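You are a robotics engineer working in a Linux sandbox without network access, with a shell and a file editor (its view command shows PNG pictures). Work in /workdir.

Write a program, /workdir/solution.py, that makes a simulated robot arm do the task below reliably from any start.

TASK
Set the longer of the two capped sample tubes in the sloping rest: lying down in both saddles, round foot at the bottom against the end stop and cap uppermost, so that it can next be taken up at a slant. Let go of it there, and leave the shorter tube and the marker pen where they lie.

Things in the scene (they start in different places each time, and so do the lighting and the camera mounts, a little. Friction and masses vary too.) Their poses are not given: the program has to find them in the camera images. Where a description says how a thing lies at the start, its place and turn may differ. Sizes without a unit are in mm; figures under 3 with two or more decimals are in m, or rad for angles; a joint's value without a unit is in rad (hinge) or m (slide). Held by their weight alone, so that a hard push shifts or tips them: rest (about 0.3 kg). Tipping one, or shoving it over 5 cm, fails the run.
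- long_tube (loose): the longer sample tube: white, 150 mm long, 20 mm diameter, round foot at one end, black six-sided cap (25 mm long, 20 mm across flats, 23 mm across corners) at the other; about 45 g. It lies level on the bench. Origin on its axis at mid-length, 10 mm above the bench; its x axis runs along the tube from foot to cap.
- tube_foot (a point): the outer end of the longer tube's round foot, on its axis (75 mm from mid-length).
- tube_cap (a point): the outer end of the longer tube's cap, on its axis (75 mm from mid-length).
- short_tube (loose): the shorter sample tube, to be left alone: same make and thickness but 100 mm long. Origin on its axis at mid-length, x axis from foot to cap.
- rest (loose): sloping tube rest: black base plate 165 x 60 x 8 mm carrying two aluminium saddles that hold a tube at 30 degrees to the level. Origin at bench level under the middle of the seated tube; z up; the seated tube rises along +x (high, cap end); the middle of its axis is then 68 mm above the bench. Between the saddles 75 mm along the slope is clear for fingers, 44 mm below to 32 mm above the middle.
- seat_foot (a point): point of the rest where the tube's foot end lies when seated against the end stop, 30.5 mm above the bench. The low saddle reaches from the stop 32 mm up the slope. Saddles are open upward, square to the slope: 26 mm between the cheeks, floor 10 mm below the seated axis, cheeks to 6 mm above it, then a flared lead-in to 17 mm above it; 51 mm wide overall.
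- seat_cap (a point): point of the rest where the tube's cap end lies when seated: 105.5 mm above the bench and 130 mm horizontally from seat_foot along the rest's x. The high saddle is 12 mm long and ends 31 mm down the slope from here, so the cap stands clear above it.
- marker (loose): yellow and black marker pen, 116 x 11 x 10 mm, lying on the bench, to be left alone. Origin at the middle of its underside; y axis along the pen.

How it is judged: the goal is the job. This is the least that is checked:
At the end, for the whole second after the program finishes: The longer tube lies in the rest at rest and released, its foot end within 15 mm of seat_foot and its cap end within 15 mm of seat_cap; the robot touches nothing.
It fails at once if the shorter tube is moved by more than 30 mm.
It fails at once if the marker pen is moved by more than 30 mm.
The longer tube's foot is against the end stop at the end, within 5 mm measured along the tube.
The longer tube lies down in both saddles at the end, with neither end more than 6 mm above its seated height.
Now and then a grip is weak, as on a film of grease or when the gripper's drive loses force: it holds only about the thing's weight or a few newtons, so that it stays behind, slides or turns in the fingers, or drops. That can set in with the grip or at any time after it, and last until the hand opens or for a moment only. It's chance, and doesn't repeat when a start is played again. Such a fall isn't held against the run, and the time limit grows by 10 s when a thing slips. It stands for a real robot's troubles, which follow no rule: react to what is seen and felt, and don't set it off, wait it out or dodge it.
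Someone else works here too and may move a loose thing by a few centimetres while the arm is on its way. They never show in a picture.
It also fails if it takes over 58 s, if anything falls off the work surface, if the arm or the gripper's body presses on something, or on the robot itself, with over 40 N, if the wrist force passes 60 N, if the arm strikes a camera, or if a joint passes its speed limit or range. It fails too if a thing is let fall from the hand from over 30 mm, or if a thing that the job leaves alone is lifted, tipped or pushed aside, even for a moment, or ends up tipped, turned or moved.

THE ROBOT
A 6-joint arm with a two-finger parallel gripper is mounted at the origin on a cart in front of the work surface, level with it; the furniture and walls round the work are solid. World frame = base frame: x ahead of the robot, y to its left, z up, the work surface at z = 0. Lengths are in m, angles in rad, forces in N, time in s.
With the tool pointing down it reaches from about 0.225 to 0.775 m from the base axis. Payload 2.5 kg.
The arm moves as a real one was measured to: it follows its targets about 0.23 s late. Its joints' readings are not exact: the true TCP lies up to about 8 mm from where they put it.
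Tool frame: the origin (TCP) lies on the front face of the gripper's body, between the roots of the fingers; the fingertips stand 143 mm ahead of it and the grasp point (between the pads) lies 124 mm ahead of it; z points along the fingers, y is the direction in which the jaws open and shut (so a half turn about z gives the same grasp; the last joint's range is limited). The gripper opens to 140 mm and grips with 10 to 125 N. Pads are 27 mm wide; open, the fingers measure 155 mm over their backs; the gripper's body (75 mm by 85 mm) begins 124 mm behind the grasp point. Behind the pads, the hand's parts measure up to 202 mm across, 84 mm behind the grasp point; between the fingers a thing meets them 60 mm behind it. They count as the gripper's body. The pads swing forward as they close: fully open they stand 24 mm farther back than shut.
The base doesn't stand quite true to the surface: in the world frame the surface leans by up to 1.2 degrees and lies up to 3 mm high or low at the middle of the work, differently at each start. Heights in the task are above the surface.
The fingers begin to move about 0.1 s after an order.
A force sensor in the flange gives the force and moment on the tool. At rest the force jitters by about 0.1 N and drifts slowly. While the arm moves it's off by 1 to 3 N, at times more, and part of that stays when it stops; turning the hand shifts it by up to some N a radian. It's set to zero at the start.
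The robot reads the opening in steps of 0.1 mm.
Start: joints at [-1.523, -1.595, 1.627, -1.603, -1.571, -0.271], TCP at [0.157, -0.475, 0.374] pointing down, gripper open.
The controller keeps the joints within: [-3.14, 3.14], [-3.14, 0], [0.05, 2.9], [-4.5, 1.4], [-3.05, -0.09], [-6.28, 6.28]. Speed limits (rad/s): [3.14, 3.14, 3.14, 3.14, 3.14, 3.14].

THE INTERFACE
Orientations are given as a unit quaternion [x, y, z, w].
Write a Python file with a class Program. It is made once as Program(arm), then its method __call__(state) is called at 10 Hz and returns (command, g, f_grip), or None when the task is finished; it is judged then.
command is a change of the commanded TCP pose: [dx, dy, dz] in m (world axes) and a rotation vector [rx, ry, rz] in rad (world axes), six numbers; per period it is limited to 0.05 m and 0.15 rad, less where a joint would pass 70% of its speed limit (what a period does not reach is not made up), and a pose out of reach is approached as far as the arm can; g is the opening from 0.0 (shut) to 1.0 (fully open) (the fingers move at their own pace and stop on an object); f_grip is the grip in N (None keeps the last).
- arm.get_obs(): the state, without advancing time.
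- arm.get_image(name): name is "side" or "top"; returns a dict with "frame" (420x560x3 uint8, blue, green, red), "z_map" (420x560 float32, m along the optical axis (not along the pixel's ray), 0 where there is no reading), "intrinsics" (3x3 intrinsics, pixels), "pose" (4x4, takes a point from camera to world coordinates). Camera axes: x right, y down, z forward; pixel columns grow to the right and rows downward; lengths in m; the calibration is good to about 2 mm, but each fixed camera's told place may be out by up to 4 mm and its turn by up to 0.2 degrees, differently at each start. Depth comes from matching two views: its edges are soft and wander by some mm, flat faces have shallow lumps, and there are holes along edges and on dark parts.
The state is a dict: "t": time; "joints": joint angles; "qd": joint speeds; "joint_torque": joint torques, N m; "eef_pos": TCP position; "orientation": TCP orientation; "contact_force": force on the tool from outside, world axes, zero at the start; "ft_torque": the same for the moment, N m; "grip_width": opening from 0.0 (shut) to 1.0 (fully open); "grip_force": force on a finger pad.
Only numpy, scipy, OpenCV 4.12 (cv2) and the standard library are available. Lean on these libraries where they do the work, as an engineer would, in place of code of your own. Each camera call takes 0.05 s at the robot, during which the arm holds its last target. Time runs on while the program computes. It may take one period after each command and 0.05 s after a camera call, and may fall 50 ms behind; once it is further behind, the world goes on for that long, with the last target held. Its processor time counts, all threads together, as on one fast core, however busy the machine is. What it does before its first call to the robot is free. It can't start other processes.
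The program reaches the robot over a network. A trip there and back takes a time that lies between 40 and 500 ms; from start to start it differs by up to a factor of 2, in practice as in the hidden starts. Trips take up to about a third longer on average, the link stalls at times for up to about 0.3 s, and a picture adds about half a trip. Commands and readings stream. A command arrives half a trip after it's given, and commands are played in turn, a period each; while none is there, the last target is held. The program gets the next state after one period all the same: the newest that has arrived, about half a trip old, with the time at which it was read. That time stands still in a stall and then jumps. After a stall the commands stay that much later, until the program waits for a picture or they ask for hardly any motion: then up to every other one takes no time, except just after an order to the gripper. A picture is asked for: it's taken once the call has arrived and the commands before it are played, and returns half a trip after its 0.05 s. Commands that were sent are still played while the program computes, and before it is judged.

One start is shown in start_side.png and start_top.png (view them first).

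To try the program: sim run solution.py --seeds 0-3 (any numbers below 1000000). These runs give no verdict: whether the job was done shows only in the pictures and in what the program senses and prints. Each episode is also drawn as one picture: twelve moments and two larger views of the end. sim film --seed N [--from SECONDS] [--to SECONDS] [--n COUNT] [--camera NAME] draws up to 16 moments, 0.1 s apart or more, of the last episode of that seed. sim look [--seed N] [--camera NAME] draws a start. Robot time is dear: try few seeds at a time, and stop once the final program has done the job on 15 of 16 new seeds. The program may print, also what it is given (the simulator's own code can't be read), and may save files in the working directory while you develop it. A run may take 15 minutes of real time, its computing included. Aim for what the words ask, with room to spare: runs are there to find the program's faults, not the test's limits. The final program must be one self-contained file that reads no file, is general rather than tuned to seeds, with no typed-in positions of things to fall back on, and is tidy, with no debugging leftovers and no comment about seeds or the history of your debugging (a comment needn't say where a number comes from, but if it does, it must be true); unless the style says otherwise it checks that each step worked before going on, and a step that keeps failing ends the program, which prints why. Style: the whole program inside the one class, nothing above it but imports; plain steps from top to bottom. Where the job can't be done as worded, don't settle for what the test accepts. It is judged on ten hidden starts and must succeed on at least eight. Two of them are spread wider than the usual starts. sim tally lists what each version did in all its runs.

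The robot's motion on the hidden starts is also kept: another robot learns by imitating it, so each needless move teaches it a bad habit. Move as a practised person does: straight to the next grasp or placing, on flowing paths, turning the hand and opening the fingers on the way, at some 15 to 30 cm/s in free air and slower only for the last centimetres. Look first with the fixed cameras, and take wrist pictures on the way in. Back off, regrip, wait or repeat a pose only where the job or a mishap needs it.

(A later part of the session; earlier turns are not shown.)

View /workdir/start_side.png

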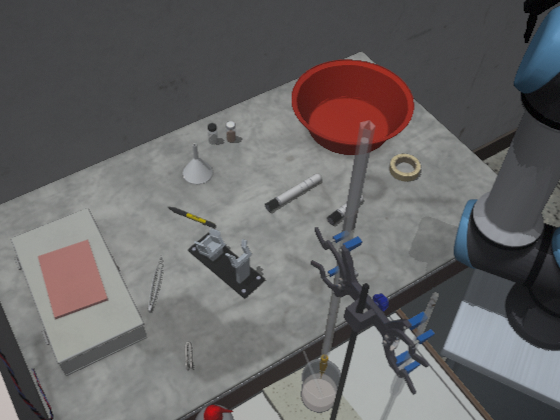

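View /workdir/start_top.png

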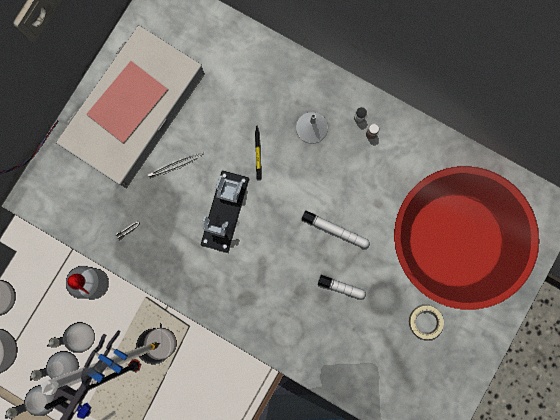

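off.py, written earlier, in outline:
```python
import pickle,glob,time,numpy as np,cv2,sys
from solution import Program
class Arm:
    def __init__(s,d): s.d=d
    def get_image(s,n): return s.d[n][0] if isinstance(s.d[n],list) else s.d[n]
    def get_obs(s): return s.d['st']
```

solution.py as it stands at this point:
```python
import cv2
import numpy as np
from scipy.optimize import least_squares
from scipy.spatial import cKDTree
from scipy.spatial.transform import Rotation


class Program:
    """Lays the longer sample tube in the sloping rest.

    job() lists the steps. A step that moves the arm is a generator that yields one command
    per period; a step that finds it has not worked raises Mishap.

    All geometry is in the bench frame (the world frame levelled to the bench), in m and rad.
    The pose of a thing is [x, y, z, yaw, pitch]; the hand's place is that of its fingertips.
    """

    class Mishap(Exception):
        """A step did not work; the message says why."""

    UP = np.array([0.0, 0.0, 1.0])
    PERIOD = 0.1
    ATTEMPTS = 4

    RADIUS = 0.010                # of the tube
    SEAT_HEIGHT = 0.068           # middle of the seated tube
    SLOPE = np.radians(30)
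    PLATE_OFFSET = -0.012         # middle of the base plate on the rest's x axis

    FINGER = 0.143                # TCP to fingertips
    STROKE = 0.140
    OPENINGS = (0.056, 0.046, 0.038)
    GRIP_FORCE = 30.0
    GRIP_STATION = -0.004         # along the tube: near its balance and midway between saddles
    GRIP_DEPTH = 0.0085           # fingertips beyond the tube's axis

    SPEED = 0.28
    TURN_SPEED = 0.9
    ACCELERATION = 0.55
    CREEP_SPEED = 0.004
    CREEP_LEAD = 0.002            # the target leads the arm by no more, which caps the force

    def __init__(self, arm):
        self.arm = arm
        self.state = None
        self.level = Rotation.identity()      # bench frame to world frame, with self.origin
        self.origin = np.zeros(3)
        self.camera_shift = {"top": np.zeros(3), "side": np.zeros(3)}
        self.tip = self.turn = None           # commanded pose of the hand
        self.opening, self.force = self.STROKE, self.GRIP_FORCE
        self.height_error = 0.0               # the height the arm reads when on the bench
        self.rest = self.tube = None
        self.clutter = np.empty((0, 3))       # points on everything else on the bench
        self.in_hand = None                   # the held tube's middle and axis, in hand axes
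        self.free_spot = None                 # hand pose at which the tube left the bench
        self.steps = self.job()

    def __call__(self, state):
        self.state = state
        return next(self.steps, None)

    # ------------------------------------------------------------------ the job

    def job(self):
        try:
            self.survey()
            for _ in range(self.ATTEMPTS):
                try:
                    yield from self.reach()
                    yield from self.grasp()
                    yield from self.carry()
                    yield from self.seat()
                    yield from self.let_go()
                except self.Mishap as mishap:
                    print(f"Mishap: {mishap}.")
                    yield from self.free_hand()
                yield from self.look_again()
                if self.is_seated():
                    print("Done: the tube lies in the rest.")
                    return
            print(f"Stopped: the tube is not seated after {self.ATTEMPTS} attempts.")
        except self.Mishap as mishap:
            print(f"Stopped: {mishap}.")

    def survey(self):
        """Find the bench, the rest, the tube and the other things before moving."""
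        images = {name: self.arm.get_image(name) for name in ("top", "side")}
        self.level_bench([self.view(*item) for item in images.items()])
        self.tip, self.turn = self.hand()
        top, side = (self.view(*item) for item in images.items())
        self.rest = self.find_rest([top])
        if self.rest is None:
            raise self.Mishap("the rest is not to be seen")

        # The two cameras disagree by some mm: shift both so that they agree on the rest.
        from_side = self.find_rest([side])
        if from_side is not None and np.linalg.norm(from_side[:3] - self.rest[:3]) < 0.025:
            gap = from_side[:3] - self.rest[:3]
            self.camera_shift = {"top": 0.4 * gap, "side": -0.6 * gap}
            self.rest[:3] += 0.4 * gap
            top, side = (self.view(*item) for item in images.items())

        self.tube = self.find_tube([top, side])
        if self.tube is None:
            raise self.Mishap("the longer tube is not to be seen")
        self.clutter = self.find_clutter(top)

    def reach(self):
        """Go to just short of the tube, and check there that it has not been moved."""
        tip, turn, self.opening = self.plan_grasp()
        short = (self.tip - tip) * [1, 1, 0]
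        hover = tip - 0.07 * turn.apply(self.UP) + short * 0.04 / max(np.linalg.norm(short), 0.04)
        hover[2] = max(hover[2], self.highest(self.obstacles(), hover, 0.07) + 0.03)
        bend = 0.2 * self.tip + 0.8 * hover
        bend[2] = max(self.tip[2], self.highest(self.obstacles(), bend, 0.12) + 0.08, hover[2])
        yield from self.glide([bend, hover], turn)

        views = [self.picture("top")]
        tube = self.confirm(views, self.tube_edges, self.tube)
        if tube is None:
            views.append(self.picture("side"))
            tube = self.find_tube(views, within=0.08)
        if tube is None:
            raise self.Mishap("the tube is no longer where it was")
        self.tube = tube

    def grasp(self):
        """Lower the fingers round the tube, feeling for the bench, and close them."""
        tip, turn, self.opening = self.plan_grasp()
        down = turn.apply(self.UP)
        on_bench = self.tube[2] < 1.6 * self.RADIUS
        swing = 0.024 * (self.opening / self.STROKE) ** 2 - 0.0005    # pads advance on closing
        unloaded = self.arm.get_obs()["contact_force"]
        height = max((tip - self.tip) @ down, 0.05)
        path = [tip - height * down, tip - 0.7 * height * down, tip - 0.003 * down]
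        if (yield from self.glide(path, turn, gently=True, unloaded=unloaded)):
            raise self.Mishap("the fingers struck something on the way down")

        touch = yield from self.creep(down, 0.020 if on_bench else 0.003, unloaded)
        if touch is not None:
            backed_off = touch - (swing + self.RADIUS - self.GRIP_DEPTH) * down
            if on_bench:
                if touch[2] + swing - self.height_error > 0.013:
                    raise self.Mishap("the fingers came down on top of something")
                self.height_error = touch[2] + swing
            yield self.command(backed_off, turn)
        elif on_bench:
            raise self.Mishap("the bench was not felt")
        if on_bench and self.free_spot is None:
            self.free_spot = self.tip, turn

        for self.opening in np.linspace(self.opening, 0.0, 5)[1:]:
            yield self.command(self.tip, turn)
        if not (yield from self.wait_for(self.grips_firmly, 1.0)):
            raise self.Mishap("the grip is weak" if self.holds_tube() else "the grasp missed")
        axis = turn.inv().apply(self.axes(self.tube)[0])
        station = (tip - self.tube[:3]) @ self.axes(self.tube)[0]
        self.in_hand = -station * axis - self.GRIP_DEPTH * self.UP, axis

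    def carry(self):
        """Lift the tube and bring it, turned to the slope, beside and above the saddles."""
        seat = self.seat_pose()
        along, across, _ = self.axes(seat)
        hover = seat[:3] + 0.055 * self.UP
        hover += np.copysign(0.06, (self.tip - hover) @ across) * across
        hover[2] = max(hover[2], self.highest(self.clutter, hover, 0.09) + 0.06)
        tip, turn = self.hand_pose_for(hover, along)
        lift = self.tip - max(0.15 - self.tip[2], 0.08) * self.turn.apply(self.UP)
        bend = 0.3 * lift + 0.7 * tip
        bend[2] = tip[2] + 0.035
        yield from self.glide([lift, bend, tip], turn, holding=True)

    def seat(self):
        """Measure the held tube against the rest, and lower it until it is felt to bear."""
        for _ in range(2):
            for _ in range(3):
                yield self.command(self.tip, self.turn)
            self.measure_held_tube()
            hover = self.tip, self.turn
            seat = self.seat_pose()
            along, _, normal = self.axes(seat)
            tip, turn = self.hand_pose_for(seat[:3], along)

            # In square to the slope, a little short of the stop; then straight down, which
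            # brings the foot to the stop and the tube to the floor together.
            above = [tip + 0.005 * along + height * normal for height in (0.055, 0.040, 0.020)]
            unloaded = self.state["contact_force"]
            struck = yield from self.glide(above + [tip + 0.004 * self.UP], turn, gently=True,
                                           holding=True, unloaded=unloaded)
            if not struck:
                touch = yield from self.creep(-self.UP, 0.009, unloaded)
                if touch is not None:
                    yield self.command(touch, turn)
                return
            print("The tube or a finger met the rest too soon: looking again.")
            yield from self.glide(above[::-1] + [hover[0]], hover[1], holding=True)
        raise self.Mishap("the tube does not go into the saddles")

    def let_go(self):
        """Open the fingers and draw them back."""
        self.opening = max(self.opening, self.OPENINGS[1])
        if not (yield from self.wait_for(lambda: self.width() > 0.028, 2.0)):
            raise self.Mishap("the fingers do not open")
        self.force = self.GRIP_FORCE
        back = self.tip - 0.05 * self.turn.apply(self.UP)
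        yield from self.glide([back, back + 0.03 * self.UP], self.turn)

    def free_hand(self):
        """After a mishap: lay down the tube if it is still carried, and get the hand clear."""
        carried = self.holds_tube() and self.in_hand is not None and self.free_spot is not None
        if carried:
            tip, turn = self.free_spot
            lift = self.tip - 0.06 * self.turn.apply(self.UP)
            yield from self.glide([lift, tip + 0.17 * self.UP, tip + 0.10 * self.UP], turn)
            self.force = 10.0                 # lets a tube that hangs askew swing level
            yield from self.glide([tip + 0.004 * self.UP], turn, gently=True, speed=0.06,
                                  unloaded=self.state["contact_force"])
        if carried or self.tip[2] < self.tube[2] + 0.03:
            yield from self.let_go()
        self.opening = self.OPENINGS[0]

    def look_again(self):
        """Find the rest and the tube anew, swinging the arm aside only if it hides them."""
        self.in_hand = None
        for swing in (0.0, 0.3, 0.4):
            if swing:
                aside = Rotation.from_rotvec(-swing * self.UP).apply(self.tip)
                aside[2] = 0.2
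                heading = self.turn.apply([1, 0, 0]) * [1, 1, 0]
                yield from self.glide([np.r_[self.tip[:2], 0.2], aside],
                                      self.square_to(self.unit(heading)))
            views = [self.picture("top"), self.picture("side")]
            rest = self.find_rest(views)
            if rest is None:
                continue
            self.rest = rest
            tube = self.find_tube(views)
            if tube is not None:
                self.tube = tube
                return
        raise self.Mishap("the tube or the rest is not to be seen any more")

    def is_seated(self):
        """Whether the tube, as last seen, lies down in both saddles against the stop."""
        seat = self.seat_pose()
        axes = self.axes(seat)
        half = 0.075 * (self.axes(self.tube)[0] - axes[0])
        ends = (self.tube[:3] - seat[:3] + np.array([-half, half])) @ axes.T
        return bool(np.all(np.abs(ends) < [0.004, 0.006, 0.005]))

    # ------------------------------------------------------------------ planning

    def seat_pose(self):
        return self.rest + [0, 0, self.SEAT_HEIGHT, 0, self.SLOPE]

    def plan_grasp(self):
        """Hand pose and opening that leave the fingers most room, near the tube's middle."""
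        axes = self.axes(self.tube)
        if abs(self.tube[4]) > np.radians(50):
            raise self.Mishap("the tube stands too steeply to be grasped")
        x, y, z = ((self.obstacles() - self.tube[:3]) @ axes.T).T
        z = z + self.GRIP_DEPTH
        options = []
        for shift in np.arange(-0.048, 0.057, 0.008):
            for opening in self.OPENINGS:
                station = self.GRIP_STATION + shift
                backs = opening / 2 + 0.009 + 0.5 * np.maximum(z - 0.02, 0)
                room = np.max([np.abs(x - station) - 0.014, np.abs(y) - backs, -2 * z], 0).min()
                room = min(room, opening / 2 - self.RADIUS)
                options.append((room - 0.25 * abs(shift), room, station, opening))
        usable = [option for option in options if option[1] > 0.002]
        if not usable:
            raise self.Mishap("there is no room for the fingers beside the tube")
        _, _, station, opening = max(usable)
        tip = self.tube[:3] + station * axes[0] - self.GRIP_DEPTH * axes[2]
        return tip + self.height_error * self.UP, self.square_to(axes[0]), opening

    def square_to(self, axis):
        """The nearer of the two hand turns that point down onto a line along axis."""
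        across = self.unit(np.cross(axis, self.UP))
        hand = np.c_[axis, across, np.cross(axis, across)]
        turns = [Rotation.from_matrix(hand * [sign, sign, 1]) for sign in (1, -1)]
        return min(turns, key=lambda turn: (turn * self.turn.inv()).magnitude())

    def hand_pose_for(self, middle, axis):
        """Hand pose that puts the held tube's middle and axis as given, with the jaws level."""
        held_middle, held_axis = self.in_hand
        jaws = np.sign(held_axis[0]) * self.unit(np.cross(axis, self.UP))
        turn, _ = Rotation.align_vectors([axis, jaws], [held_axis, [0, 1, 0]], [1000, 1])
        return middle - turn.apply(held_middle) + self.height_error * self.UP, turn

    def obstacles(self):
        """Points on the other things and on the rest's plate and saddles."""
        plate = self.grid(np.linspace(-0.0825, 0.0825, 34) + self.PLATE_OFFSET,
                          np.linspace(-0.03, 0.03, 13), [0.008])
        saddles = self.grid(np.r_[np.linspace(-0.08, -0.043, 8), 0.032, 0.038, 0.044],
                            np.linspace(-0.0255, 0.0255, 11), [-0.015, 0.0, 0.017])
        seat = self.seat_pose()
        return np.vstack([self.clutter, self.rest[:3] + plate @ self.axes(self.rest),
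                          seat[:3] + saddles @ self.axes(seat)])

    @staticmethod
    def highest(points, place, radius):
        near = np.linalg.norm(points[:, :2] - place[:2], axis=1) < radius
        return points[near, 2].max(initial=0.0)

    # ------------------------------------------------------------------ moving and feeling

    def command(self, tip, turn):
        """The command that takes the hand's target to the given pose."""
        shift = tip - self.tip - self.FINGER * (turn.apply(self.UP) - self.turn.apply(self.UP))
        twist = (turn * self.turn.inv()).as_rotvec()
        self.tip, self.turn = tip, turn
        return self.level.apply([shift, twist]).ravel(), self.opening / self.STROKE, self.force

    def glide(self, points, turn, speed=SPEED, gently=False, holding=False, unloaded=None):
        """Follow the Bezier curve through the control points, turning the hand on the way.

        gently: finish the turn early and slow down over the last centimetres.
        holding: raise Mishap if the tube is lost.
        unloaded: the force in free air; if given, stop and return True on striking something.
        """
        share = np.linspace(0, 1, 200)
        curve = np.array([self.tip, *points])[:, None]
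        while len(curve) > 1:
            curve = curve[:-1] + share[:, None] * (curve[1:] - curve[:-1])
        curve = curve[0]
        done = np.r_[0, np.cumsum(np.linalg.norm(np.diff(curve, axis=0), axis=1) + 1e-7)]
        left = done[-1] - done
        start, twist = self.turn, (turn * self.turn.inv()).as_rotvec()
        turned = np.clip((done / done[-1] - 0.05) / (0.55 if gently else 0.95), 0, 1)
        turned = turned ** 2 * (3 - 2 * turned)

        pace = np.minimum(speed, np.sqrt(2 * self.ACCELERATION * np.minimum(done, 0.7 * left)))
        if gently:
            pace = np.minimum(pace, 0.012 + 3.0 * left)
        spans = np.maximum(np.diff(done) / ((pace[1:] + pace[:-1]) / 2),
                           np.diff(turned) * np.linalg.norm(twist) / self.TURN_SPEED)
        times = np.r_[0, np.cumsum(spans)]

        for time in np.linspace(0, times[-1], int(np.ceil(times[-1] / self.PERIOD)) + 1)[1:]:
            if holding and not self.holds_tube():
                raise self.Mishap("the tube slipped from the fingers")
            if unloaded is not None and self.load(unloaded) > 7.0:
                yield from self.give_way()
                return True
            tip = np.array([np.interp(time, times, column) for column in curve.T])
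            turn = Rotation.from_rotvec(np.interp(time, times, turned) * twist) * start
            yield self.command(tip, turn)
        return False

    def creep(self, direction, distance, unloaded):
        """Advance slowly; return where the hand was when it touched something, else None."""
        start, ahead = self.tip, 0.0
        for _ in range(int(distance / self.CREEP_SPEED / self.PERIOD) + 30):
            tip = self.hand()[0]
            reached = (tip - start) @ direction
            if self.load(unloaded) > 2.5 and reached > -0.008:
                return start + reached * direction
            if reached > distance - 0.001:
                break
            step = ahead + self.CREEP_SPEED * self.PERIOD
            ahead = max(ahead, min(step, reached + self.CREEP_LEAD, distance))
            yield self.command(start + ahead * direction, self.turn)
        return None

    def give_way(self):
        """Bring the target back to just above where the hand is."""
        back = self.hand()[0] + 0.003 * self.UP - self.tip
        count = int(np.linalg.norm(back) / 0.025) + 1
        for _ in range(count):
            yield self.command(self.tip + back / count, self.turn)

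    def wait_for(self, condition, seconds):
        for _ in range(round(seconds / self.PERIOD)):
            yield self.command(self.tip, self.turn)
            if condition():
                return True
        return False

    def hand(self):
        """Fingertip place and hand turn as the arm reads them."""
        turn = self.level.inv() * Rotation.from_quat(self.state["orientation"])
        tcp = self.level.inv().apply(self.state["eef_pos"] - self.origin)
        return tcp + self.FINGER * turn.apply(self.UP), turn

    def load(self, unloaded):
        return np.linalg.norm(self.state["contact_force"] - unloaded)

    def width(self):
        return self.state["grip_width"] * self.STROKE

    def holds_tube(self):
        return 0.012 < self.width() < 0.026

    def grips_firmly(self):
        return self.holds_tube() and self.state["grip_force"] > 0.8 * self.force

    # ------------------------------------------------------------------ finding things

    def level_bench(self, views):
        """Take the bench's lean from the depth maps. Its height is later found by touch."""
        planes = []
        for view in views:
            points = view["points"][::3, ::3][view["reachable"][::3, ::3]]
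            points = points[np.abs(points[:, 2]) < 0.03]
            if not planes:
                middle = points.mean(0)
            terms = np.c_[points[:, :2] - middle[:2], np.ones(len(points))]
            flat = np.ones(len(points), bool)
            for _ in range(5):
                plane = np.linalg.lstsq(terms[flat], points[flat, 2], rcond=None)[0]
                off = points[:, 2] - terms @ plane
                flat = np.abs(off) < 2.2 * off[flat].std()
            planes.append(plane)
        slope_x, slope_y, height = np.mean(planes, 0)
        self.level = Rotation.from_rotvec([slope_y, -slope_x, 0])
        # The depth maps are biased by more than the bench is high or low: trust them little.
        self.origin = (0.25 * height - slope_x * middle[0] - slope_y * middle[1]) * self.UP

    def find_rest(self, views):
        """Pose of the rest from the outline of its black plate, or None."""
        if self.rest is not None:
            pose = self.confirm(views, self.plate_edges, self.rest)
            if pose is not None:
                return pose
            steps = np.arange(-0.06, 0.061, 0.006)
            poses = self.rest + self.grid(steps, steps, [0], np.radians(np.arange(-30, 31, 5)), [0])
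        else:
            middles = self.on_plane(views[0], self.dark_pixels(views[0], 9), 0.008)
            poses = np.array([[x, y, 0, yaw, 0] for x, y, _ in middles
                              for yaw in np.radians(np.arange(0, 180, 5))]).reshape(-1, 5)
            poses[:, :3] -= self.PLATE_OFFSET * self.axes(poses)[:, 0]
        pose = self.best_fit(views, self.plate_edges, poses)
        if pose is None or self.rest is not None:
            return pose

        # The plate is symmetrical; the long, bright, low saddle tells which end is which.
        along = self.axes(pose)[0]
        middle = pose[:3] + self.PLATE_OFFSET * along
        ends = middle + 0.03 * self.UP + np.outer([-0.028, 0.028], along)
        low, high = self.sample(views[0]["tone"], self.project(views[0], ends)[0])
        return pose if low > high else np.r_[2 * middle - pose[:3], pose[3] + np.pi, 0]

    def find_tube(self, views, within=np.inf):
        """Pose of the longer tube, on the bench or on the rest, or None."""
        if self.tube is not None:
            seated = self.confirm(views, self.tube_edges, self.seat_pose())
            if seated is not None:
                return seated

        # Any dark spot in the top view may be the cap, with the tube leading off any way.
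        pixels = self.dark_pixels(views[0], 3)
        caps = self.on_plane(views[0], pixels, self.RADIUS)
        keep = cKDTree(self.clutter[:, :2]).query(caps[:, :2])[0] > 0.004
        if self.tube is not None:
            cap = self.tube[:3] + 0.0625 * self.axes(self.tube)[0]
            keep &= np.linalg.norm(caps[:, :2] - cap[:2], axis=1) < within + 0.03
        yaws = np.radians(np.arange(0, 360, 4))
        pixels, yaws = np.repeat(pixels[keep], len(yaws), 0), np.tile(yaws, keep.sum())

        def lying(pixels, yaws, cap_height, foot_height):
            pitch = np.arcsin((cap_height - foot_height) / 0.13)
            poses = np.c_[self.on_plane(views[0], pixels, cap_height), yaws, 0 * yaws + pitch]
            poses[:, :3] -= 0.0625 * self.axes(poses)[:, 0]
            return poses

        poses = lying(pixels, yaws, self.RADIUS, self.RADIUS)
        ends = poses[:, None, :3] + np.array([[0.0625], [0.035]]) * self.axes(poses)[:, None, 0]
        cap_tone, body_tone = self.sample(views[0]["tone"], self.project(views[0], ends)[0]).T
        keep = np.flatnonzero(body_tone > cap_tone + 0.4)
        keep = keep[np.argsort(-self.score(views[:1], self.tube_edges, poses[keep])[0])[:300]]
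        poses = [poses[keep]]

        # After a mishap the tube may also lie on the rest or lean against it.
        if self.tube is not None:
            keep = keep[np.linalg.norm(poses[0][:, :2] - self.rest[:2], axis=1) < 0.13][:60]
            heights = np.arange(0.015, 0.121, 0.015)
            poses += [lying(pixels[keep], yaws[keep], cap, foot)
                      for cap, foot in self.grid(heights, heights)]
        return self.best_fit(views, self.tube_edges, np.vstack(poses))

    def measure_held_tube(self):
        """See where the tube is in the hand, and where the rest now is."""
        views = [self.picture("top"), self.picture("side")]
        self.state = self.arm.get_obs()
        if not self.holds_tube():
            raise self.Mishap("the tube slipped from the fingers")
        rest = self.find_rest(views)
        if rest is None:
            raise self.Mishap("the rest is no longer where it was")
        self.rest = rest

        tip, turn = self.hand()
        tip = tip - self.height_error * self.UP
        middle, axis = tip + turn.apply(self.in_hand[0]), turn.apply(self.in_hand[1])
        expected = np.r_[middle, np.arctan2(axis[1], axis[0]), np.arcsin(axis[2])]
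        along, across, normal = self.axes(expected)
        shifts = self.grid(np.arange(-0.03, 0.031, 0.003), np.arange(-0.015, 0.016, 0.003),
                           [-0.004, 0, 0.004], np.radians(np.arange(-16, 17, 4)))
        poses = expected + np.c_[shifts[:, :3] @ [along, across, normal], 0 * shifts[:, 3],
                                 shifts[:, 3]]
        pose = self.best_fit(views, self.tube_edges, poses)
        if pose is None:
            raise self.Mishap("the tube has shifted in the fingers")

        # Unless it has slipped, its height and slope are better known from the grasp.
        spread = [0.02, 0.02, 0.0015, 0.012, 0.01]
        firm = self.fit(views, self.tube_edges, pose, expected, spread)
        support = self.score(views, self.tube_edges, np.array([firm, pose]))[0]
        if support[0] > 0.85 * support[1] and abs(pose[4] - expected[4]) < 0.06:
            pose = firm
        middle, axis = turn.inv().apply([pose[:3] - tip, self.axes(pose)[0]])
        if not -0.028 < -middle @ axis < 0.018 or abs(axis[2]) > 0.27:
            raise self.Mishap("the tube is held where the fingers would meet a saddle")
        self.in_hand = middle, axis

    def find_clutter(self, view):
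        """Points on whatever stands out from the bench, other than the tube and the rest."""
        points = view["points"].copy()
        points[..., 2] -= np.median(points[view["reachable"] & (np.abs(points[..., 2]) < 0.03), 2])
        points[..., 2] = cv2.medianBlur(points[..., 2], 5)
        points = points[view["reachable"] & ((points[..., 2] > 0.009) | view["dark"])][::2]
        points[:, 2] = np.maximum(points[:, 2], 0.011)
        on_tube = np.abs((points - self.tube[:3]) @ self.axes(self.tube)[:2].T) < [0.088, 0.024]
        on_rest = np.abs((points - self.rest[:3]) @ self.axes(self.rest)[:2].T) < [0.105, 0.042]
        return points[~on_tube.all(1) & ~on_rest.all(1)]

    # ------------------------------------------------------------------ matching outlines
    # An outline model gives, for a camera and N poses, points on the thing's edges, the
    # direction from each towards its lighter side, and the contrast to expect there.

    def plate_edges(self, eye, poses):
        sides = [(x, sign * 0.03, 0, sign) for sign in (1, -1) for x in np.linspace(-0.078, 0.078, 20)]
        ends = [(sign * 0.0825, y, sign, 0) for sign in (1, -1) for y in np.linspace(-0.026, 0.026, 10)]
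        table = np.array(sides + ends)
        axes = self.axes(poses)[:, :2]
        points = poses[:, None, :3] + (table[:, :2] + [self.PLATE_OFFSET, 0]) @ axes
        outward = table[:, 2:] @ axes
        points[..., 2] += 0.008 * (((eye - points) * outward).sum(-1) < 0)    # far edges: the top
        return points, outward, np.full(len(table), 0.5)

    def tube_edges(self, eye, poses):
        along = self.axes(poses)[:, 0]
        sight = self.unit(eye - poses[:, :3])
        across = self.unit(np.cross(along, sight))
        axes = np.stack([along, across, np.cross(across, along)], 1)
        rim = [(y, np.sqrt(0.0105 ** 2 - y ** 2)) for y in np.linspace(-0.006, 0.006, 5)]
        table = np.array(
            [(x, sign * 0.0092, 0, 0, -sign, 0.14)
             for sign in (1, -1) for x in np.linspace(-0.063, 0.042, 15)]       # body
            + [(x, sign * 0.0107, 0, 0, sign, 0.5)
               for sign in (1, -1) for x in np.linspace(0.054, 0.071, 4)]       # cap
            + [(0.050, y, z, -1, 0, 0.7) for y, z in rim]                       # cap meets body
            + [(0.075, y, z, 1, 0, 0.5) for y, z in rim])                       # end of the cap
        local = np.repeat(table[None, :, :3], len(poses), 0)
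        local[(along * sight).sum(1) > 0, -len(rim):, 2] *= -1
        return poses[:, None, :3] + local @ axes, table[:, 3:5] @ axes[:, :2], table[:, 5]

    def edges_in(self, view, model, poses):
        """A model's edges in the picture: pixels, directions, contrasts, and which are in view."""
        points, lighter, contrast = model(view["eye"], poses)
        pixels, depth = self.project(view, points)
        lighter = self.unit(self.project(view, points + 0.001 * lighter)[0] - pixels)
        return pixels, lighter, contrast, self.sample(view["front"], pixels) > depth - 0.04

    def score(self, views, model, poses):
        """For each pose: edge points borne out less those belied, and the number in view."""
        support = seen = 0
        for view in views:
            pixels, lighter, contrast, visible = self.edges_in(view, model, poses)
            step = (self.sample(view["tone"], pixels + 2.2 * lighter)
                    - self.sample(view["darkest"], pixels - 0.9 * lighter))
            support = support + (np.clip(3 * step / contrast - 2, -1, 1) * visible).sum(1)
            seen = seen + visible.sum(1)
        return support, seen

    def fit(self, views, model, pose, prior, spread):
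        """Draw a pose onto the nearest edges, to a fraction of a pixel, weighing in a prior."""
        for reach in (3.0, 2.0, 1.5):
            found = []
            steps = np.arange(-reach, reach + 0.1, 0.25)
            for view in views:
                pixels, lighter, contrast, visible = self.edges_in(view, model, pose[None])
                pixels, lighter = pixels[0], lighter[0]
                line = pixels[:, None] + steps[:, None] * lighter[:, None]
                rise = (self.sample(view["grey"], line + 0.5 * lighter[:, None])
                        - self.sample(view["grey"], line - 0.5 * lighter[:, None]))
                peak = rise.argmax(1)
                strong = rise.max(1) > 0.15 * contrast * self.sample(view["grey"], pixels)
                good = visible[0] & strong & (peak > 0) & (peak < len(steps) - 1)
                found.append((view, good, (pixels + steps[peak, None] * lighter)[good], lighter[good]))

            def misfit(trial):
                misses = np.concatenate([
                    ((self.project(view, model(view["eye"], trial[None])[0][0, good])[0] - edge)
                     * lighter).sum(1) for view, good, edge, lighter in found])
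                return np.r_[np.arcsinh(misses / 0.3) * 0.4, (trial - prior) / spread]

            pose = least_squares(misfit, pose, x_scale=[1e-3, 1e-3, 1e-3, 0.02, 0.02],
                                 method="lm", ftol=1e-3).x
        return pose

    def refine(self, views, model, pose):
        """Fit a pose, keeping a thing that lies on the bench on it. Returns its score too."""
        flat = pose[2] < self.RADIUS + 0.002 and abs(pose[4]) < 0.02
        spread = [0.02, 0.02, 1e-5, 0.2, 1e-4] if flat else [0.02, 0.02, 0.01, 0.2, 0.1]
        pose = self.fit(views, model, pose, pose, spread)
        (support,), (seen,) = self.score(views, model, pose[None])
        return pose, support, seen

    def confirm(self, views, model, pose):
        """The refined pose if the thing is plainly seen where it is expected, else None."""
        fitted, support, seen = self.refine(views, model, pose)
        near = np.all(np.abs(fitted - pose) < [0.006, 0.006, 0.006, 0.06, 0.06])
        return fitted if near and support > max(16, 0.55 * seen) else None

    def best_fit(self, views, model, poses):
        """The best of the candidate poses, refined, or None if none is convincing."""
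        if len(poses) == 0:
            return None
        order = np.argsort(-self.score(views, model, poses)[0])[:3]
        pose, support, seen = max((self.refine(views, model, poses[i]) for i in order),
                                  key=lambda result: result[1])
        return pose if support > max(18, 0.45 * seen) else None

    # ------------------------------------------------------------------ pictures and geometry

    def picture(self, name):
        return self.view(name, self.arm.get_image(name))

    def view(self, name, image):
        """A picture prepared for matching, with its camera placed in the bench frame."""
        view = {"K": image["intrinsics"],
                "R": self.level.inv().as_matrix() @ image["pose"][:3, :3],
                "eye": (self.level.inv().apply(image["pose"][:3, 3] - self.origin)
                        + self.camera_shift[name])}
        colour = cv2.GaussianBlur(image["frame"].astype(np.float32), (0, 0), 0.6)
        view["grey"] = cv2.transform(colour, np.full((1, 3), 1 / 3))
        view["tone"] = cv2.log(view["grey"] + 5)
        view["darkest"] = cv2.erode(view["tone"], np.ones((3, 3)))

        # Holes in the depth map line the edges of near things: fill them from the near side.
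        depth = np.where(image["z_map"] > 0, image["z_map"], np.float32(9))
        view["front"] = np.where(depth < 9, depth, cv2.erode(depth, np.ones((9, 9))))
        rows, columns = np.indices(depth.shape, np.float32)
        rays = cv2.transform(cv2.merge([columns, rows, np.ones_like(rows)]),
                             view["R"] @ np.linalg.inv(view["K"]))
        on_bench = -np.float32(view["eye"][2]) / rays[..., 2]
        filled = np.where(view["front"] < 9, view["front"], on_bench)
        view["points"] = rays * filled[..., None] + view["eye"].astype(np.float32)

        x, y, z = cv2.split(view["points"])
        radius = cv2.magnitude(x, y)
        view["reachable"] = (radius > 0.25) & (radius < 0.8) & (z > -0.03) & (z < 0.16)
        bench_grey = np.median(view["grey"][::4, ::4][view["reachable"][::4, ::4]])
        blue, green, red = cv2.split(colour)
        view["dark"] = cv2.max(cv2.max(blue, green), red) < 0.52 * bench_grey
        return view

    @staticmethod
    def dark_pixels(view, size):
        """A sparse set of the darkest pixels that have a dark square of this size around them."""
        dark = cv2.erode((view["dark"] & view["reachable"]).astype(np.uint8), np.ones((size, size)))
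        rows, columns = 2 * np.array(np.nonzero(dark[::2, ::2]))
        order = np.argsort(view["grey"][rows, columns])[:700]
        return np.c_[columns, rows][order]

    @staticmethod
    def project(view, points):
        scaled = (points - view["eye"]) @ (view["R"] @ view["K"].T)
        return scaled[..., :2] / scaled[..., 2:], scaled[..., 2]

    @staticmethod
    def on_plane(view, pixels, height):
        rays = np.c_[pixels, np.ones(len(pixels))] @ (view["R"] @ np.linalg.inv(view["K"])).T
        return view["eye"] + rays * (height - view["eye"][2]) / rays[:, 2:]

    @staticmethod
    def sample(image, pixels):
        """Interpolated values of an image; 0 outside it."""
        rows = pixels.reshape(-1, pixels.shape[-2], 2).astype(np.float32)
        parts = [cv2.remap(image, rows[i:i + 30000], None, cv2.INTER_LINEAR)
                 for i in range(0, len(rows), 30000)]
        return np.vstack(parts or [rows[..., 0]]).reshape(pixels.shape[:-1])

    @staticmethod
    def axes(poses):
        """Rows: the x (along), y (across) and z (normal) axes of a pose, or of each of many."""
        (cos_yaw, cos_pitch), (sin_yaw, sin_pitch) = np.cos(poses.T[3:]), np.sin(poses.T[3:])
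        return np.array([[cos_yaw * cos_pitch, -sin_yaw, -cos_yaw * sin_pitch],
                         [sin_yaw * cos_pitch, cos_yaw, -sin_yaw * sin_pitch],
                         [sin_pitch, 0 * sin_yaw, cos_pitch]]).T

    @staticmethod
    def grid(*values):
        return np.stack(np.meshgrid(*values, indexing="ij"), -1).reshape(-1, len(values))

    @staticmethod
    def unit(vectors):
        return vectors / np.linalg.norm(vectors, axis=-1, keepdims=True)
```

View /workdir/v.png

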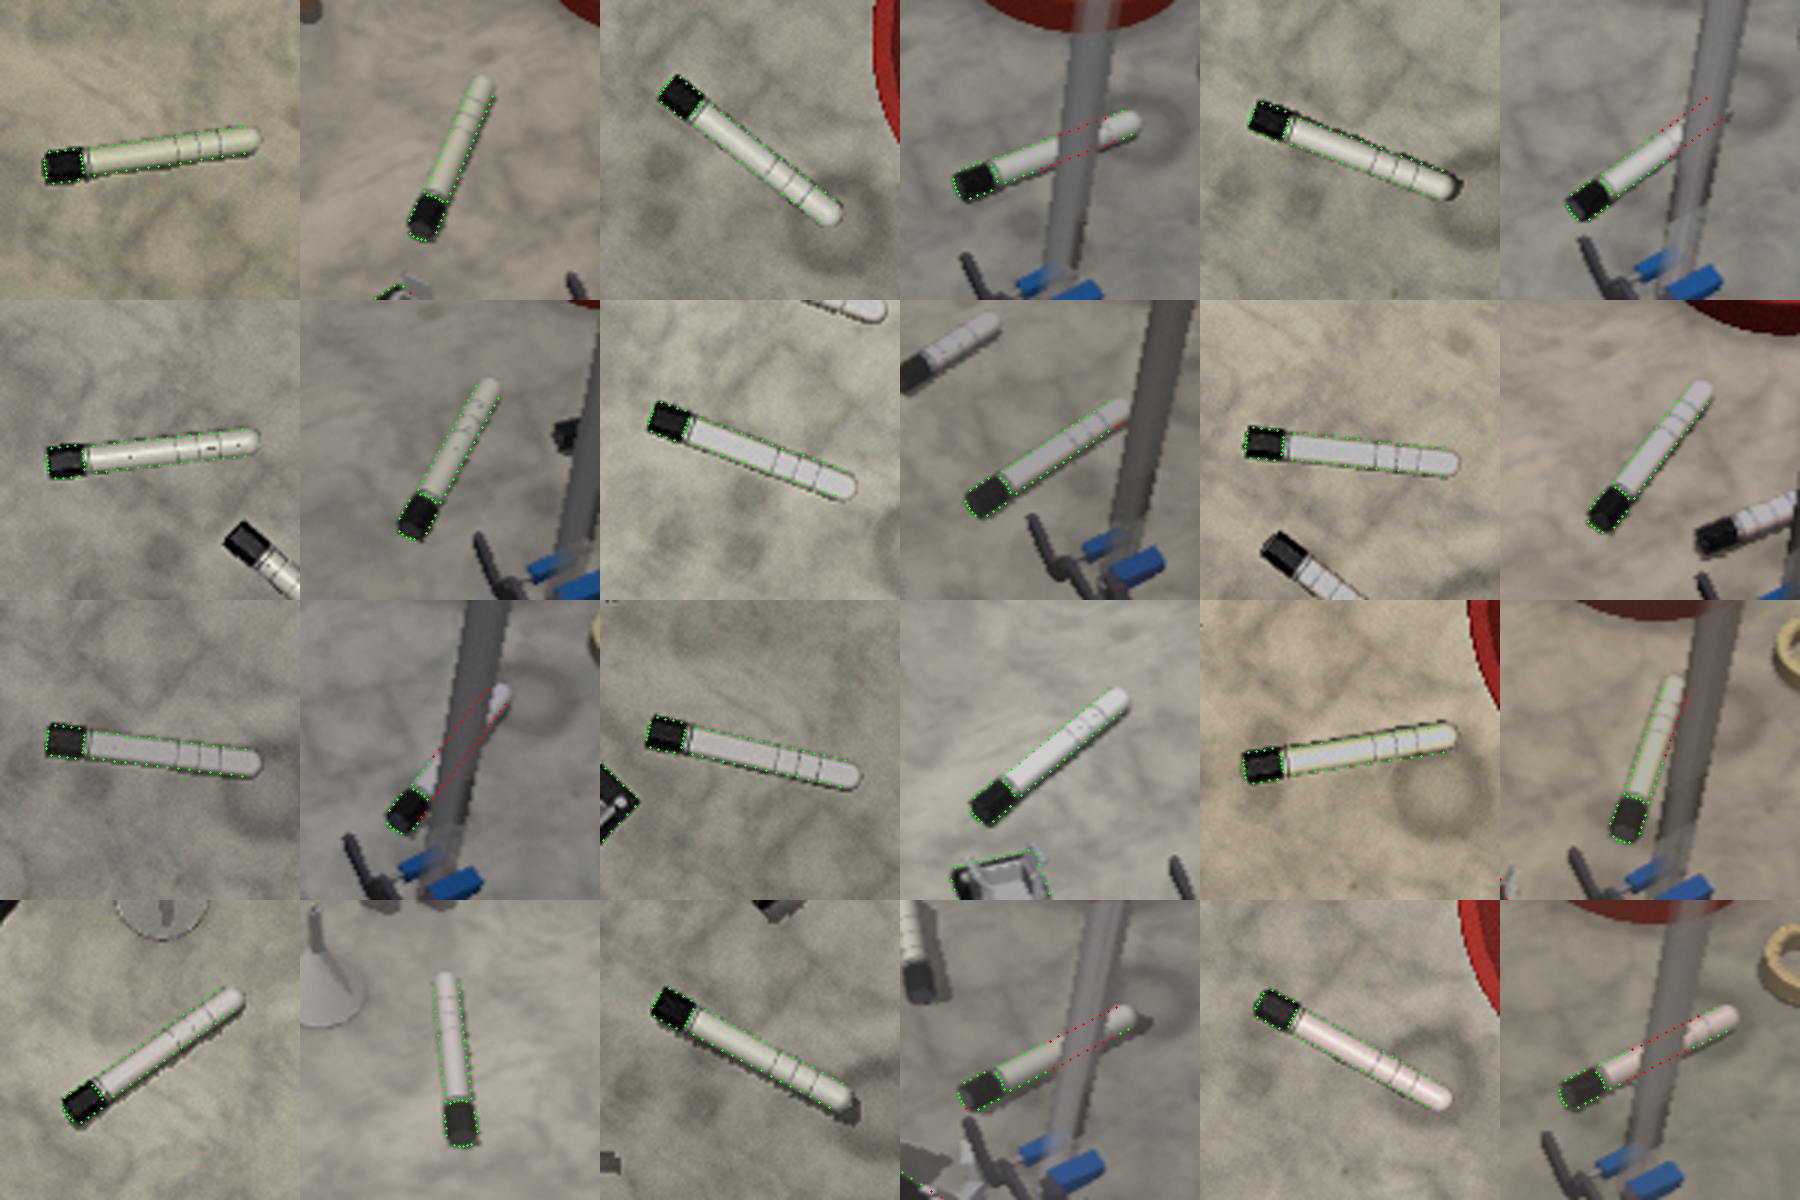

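```bash
cd /workdir; cat > prof.py <<'E'
from off import *
import cProfile,pstats
d=pickle.load(open('data/g003.pkl','rb'));p=Program(Arm(d));p.state=d['st']
o=p.score
def sc(v,m,x):
    t=time.process_time();r=o(v,m,x)
    if len(x)>5: print(m.__name__,len(x),len(v),time.process_time()-t)
    return r
p.score=sc
cProfile.run('p.survey()','pr');pstats.Stats('pr').sort_stats('cumtime').print_stats(22)
E
OMP_NUM_THREADS=1 python3 prof.py | cut -c1-140
```

```text
plate_edges 2880 1 0.09334993699999994
tube_edges 20698 1 1.95344371
tube_edges 300 2 0.015276141000000187
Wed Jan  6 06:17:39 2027    pr

         229453 function calls (229304 primitive calls) in 3.137 seconds

   Ordered by: cumulative time
   List reduced from 274 to 22 due to restriction <22>

   ncalls  tottime  percall  cumtime  percall filename:lineno(function)
        1    0.000    0.000    3.136    3.136 {built-in method builtins.exec}
        1    0.000    0.000    3.136    3.136 <string>:1(<module>)
        1    0.002    0.002    3.136    3.136 /workdir/solution.py:85(survey)
        1    0.003    0.003    2.612    2.612 /workdir/solution.py:445(find_tube)
       10    0.002    0.000    2.076    0.208 /workdir/prof.py:5(sc)
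       10    0.041    0.004    2.073    0.207 /workdir/solution.py:567(score)
       44    0.313    0.007    2.000    0.045 /workdir/solution.py:560(edges_in)
      555    0.611    0.001    1.127    0.002 /workdir/solution.py:543(tube_edges)
      960    0.903    0.001    0.903    0.001 /workdir/solution.py:669(project)
        2    0.000    0.000    0.869    0.434 /workdir/solution.py:618(best_fit)
        7    0.000    0.000    0.816    0.117 /workdir/solution.py:604(refine)
        7    0.007    0.001    0.804    0.115 /workdir/solution.py:578(fit)
       15    0.000    0.000    0.759    0.051 {built-in method builtins.max}
        8    0.000    0.000    0.759    0.095 /workdir/solution.py:623(<genexpr>)
      606    0.036    0.000    0.644    0.001 /workdir/solution.py:594(misfit)
```

```bash
cd /workdir; python3 - <<'E'
import re
s=open('solution.py').read()
a=s.index("    def plate_edges"); b=s.index("    def edges_in")
s=s[:a]+'''    @staticmethod
    def outlines():
        """Edge points of the plate and of the tube: place, lighter direction, contrast."""
        plate = [(x, sign * 0.03, 0, 0, sign, 0.5)
                 for sign in (1, -1) for x in np.linspace(-0.078, 0.078, 20)]
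        plate += [(sign * 0.0825, y, 0, sign, 0, 0.5)
                  for sign in (1, -1) for y in np.linspace(-0.026, 0.026, 10)]
        body = [(x, sign * 0.0092, 0, 0, -sign, 0.14)
                for sign in (1, -1) for x in np.linspace(-0.063, 0.042, 15)]
        cap = [(x, sign * 0.0107, 0, 0, sign, 0.5)
               for sign in (1, -1) for x in np.linspace(0.054, 0.071, 4)]
        rims = [(x, y, np.sqrt(0.0105 ** 2 - y ** 2), sign, 0, 0.6)
                for x, sign in ((0.050, -1), (0.075, 1)) for y in np.linspace(-0.006, 0.006, 5)]
        return np.array(plate), np.array(body + cap + rims)

    def plate_edges(self, eye, poses):
        table, axes = self.plate_outline, self.axes(poses)[:, :2]
        points = poses[:, None, :3] + (table[:, :2] + [self.PLATE_OFFSET, 0]) @ axes
        outward = table[:, 3:5] @ axes
        far = np.einsum("nik,nik->ni", eye - points, outward) < 0
        points[..., 2] += 0.008 * far         # the far edges seen are those of the top face
        return points, outward, table[:, 5]

    def tube_edges(self, eye, poses):
        table, along = self.tube_outline, self.axes(poses)[:, 0]
        sight = self.unit(eye - poses[:, :3])
        across = self.unit(np.cross(along, sight))
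        axes = np.stack([along, across, np.cross(across, along)], 1)
        local = np.repeat(table[None, :, :3], len(poses), 0)
        local[(along * sight).sum(1) > 0, -5:, 2] *= -1     # end face in view: its farther rim
        return poses[:, None, :3] + local @ axes, table[:, 3:5] @ axes[:, :2], table[:, 5]

'''+s[b:]
s=s.replace("        self.steps = self.job()\n","        self.plate_outline, self.tube_outline = self.outlines()\n        self.steps = self.job()\n")
a=s.index("    def score"); b=s.index("    def refine")
s=s[:a]+'''    def score(self, views, model, poses):
        """For each pose: edge points borne out less those belied, and the number in view."""
        support, seen = np.zeros((2, len(poses)))
        for first in range(0, len(poses), 250):
            batch = slice(first, first + 250)
            for view in views:
                pixels, lighter, contrast, visible = self.edges_in(view, model, poses[batch])
                step = (self.sample(view["tone"], pixels + 2.2 * lighter)
                        - self.sample(view["darkest"], pixels - 0.9 * lighter))
                support[batch] += (np.clip(3 * step / contrast - 2, -1, 1) * visible).sum(1)
                seen[batch] += visible.sum(1)
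        return support, seen

    def fit(self, views, model, pose, prior, spread):
        """Draw a pose onto the nearest edges, to a fraction of a pixel, weighing in a prior."""
        nudges = 1e-4 * np.eye(6, 5, -1)
        for reach in (3.0, 2.5, 2.0, 1.5):
            steps = np.arange(-reach, reach + 0.1, 0.25)
            misses, slopes = [], []
            for view in views:
                pixels, lighter, contrast, visible = self.edges_in(view, model, pose + nudges)
                across = lighter[0][:, None]
                line = pixels[0][:, None] + steps[:, None] * across
                rise = (self.sample(view["grey"], line + 0.5 * across)
                        - self.sample(view["grey"], line - 0.5 * across))
                peak = rise.argmax(1)
                strong = rise.max(1) > 0.15 * contrast * self.sample(view["grey"], pixels[0])
                good = visible[0] & strong & (peak > 0) & (peak < len(steps) - 1)
                misses.append(steps[peak[good]])
                slopes.append(((pixels[1:] - pixels[0]) * lighter[0]).sum(2).T[good] / 1e-4)
            misses, slopes = np.concatenate(misses), np.vstack(slopes)
            change = np.zeros(5)
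            for scale in (reach, 1.0, 0.6, 0.4, 0.4):
                weights = 1 / np.sqrt(1 + ((misses - slopes @ change) / scale) ** 2)
                change = np.linalg.lstsq(np.vstack([slopes * weights[:, None], np.eye(5) / spread]),
                                         np.r_[misses * weights, (prior - pose) / spread],
                                         rcond=None)[0]
            pose = pose + change
        return pose

'''+s[b:]
s=s.replace("from scipy.optimize import least_squares\n","")
a=s.index("        ends = poses[:, None, :3] + np.array([[0.0625]"); b=s.index("        keep = keep[np.argsort(-self.score")
s=s[:a]+'''        spots = np.array([[0.068, 0.005], [0.068, -0.005], [0.056, 0], [0.038, 0], [0.026, 0]])
        spots = self.project(views[0], poses[:, None, :3] + spots @ self.axes(poses)[:, :2])[0]
        tones = self.sample(views[0]["tone"], spots)
        keep = np.flatnonzero(tones[:, 3:].min(1) > tones[:, :3].max(1) + 0.45)
'''+s[b:]
s=s.replace("[0])[:300]]","[0])[:150]]")
s=s.replace('''        self.tube = self.find_tube([top, side])
''','''        self.tube = self.find_tube([top])
''').replace('''        self.clutter = self.find_clutter(top)
''','''        self.tube = self.refine([top, side], self.tube_edges, self.tube)[0]
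        self.clutter = self.find_clutter(top)
''')
s=s.replace("return vectors / np.linalg.norm(vectors, axis=-1, keepdims=True)",'return vectors / np.sqrt(np.einsum("...k,...k", vectors, vectors))[..., None]')
s=s.replace("""        scaled = (points - view["eye"]) @ (view["R"] @ view["K"].T)
        return scaled[..., :2] / scaled[..., 2:], scaled[..., 2]
""","""        \"\"\"Pixels and depths of points.\"\"\"
        camera = view["K"] @ view["R"].T
        scaled = camera @ points.reshape(-1, 3).T - (camera @ view["eye"])[:, None]
        shape = points.shape[:-1]
        return (scaled[:2] / scaled[2]).T.reshape(*shape, 2), scaled[2].reshape(shape)
""")
open('solution.py','w').write(s)
E
OMP_NUM_THREADS=1 python3 prof.py | cut -c1-140|head -30;OMP_NUM_THREADS=1 python3 off.py
```

```text
plate_edges 2880 1 0.03862240799999994
tube_edges 9015 1 0.09535366199999995
tube_edges 150 1 0.002177714999999969
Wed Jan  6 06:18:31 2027    pr

         35997 function calls (35877 primitive calls) in 0.438 seconds

   Ordered by: cumulative time
   List reduced from 195 to 22 due to restriction <22>

   ncalls  tottime  percall  cumtime  percall filename:lineno(function)
        1    0.000    0.000    0.438    0.438 {built-in method builtins.exec}
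        1    0.001    0.001    0.438    0.438 <string>:1(<module>)
        1    0.002    0.002    0.437    0.437 /workdir/solution.py:85(survey)
        6    0.062    0.010    0.180    0.030 /workdir/solution.py:642(view)
        1    0.009    0.009    0.147    0.147 /workdir/solution.py:446(find_tube)
       11    0.000    0.000    0.141    0.013 /workdir/prof.py:5(sc)
       11    0.014    0.001    0.140    0.013 /workdir/solution.py:574(score)
       95    0.011    0.000    0.111    0.001 /workdir/solution.py:567(edges_in)
        2    0.000    0.000    0.078    0.039 /workdir/solution.py:628(best_fit)
        2    0.002    0.001    0.066    0.033 /workdir/solution.py:422(find_rest)
        8    0.000    0.000    0.051    0.006 /workdir/solution.py:614(refine)
      323    0.003    0.000    0.049    0.000 /workdir/solution.py:692(sample)
        3    0.000    0.000    0.048    0.016 /workdir/solution.py:101(<genexpr>)
        3    0.000    0.000    0.047    0.016 /workdir/solution.py:90(<genexpr>)
        8    0.009    0.001    0.046    0.006 /workdir/solution.py:587(fit)
       12    0.044    0.004    0.044    0.004 {split}
       63    0.015    0.000    0.037    0.001 /workdir/solution.py:558(tube_edges)
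   175/55    0.000    0.000    0.037    0.001 {built-in method builtins.max}
        8    0.000    0.000    0.036    0.005 /workdir/solution.py:633(<genexpr>)
000 0.70 [500.5 164.2  -0.  155.6  -0. ] [589.1 -21.4  10.   97.5   0. ] [ 1.  -3.1 -0. ] [array([56.6, 58. ]), array([53.2, 56. ]), array([48., 48.]), array([47.2, 48. ])] [-0.   0.6  0.   1.2 -0. ] 0.056
001 0.73 [578.8 223.9  -0.  170.3   0. ] [466.6 -75.1  10.   52.3  -0. ] [-2.6  1.7 -0. ] [array([51.8, 56. ]), array([48., 54.]), array([48., 48.]), array([34., 34.])] [ 0.7  1.7 -0.   0.9 -0. ] 0.056
002 0.87 [528.3 190.6   0.  150.3  -0. ] [457.4 -43.1  10.   68.1  -0. ] [ 0.7  2.4 -0. ] [array([56., 56.]), array([46., 54.]), array([48., 48.]), array([33., 33.])] [-0.8  2.2 -0.  -0.4  0. ] 0.056
003 0.39 [463.8 218.2   0.  154.8   0. ] [530.4 -14.   10.   95.7  -0. ] [ 0.3  0.9 -0. ] [array([51.7, 59. ]), array([49.4, 55. ]), array([48., 48.]), array([48., 48.])] [-0.2  1.2 -0.   0.5 -0. ] 0.056
004 0.51 [479.3 205.9  -0.  149.5   0. ] [485.1 -20.5  10.   68.3  -0. ] [ 1.7 -1.1 -0. ] [array([51.1, 58. ]), array([48.2, 56. ]), array([48., 48.]), array([46., 46.])] [ 1.3  0.4 -0.   0.5 -0. ] 0.056
005 0.84 [532. 237.  -0. 158.  -0.] [535.4 -47.3  10.   83.6   0. ] [ 0.4  0.5 -0. ] [array([50.6, 56. ]), array([48.9, 54. ]), array([48., 48.]), array([46., 48.])] [ 0.4  0.3 -0.   0.9 -0. ] 0.056
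006 0.53 [442.5 199.1   0.  129.1   0. ] [445.2 -55.3  10.   84.6  -0. ] [ 0.7  1.  -0. ] [array([54.9, 55. ]), array([49.2, 56. ]), array([48., 48.]), array([18., 20.])] [-2.1  0.3  0.  -0.8 -0. ] 0.056
007 0.61 [522.2 171.8   0.  136.4  -0. ] [600.9   5.6  10.   77.1  -0. ] [-0.5  0.5 -0. ] [array([53.9, 56. ]), array([44.9, 55. ]), array([48., 48.]), array([46., 48.])] [ 0.5  1.1 -0.   1.  -0. ] 0.056
008 0.70 [500.  115.9   0.  129.5  -0. ] [445.  -77.8  10.   96.6   0. ] [ 0.4 -3.1 -0. ] [array([58., 58.]), array([38., 50.]), array([48., 48.]), array([36.1, 39. ])] [-2.2 -0.1  0.  -1.1 -0. ] 0.056
009 0.86 [564.9 234.8   0.  131.7  -0. ] [663.3  19.6  10.  125.3   0. ] [-2.7  2.4 -0. ] [array([53.8, 55. ]), array([49.5, 54. ]), array([48., 48.]), array([43.8, 48. ])] [-0.6  0.8  0.  -0.4 -0. ] 0.056
010 0.80 [470.8 129.1   0.  173.4  -0. ] [455.6 -47.9  10.   62.5  -0. ] [4.6 0.6 0. ] [array([59., 59.]), array([33.4, 43. ]), array([48., 48.]), array([28.6, 30. ])] [ 2.1 -0.5 -0.   1.4 -0. ] 0.056
011 0.57 [584.8 164.6  -0.  148.7  -0. ] [437.9 -78.2  10.   60.4   0. ] [-0.2  1.4 -0. ] [array([51.7, 57. ]), array([43.1, 51. ]), array([48., 48.]), array([30.9, 31. ])] [ 0.5 -0.3  0.   0.9 -0. ] 0.056
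```

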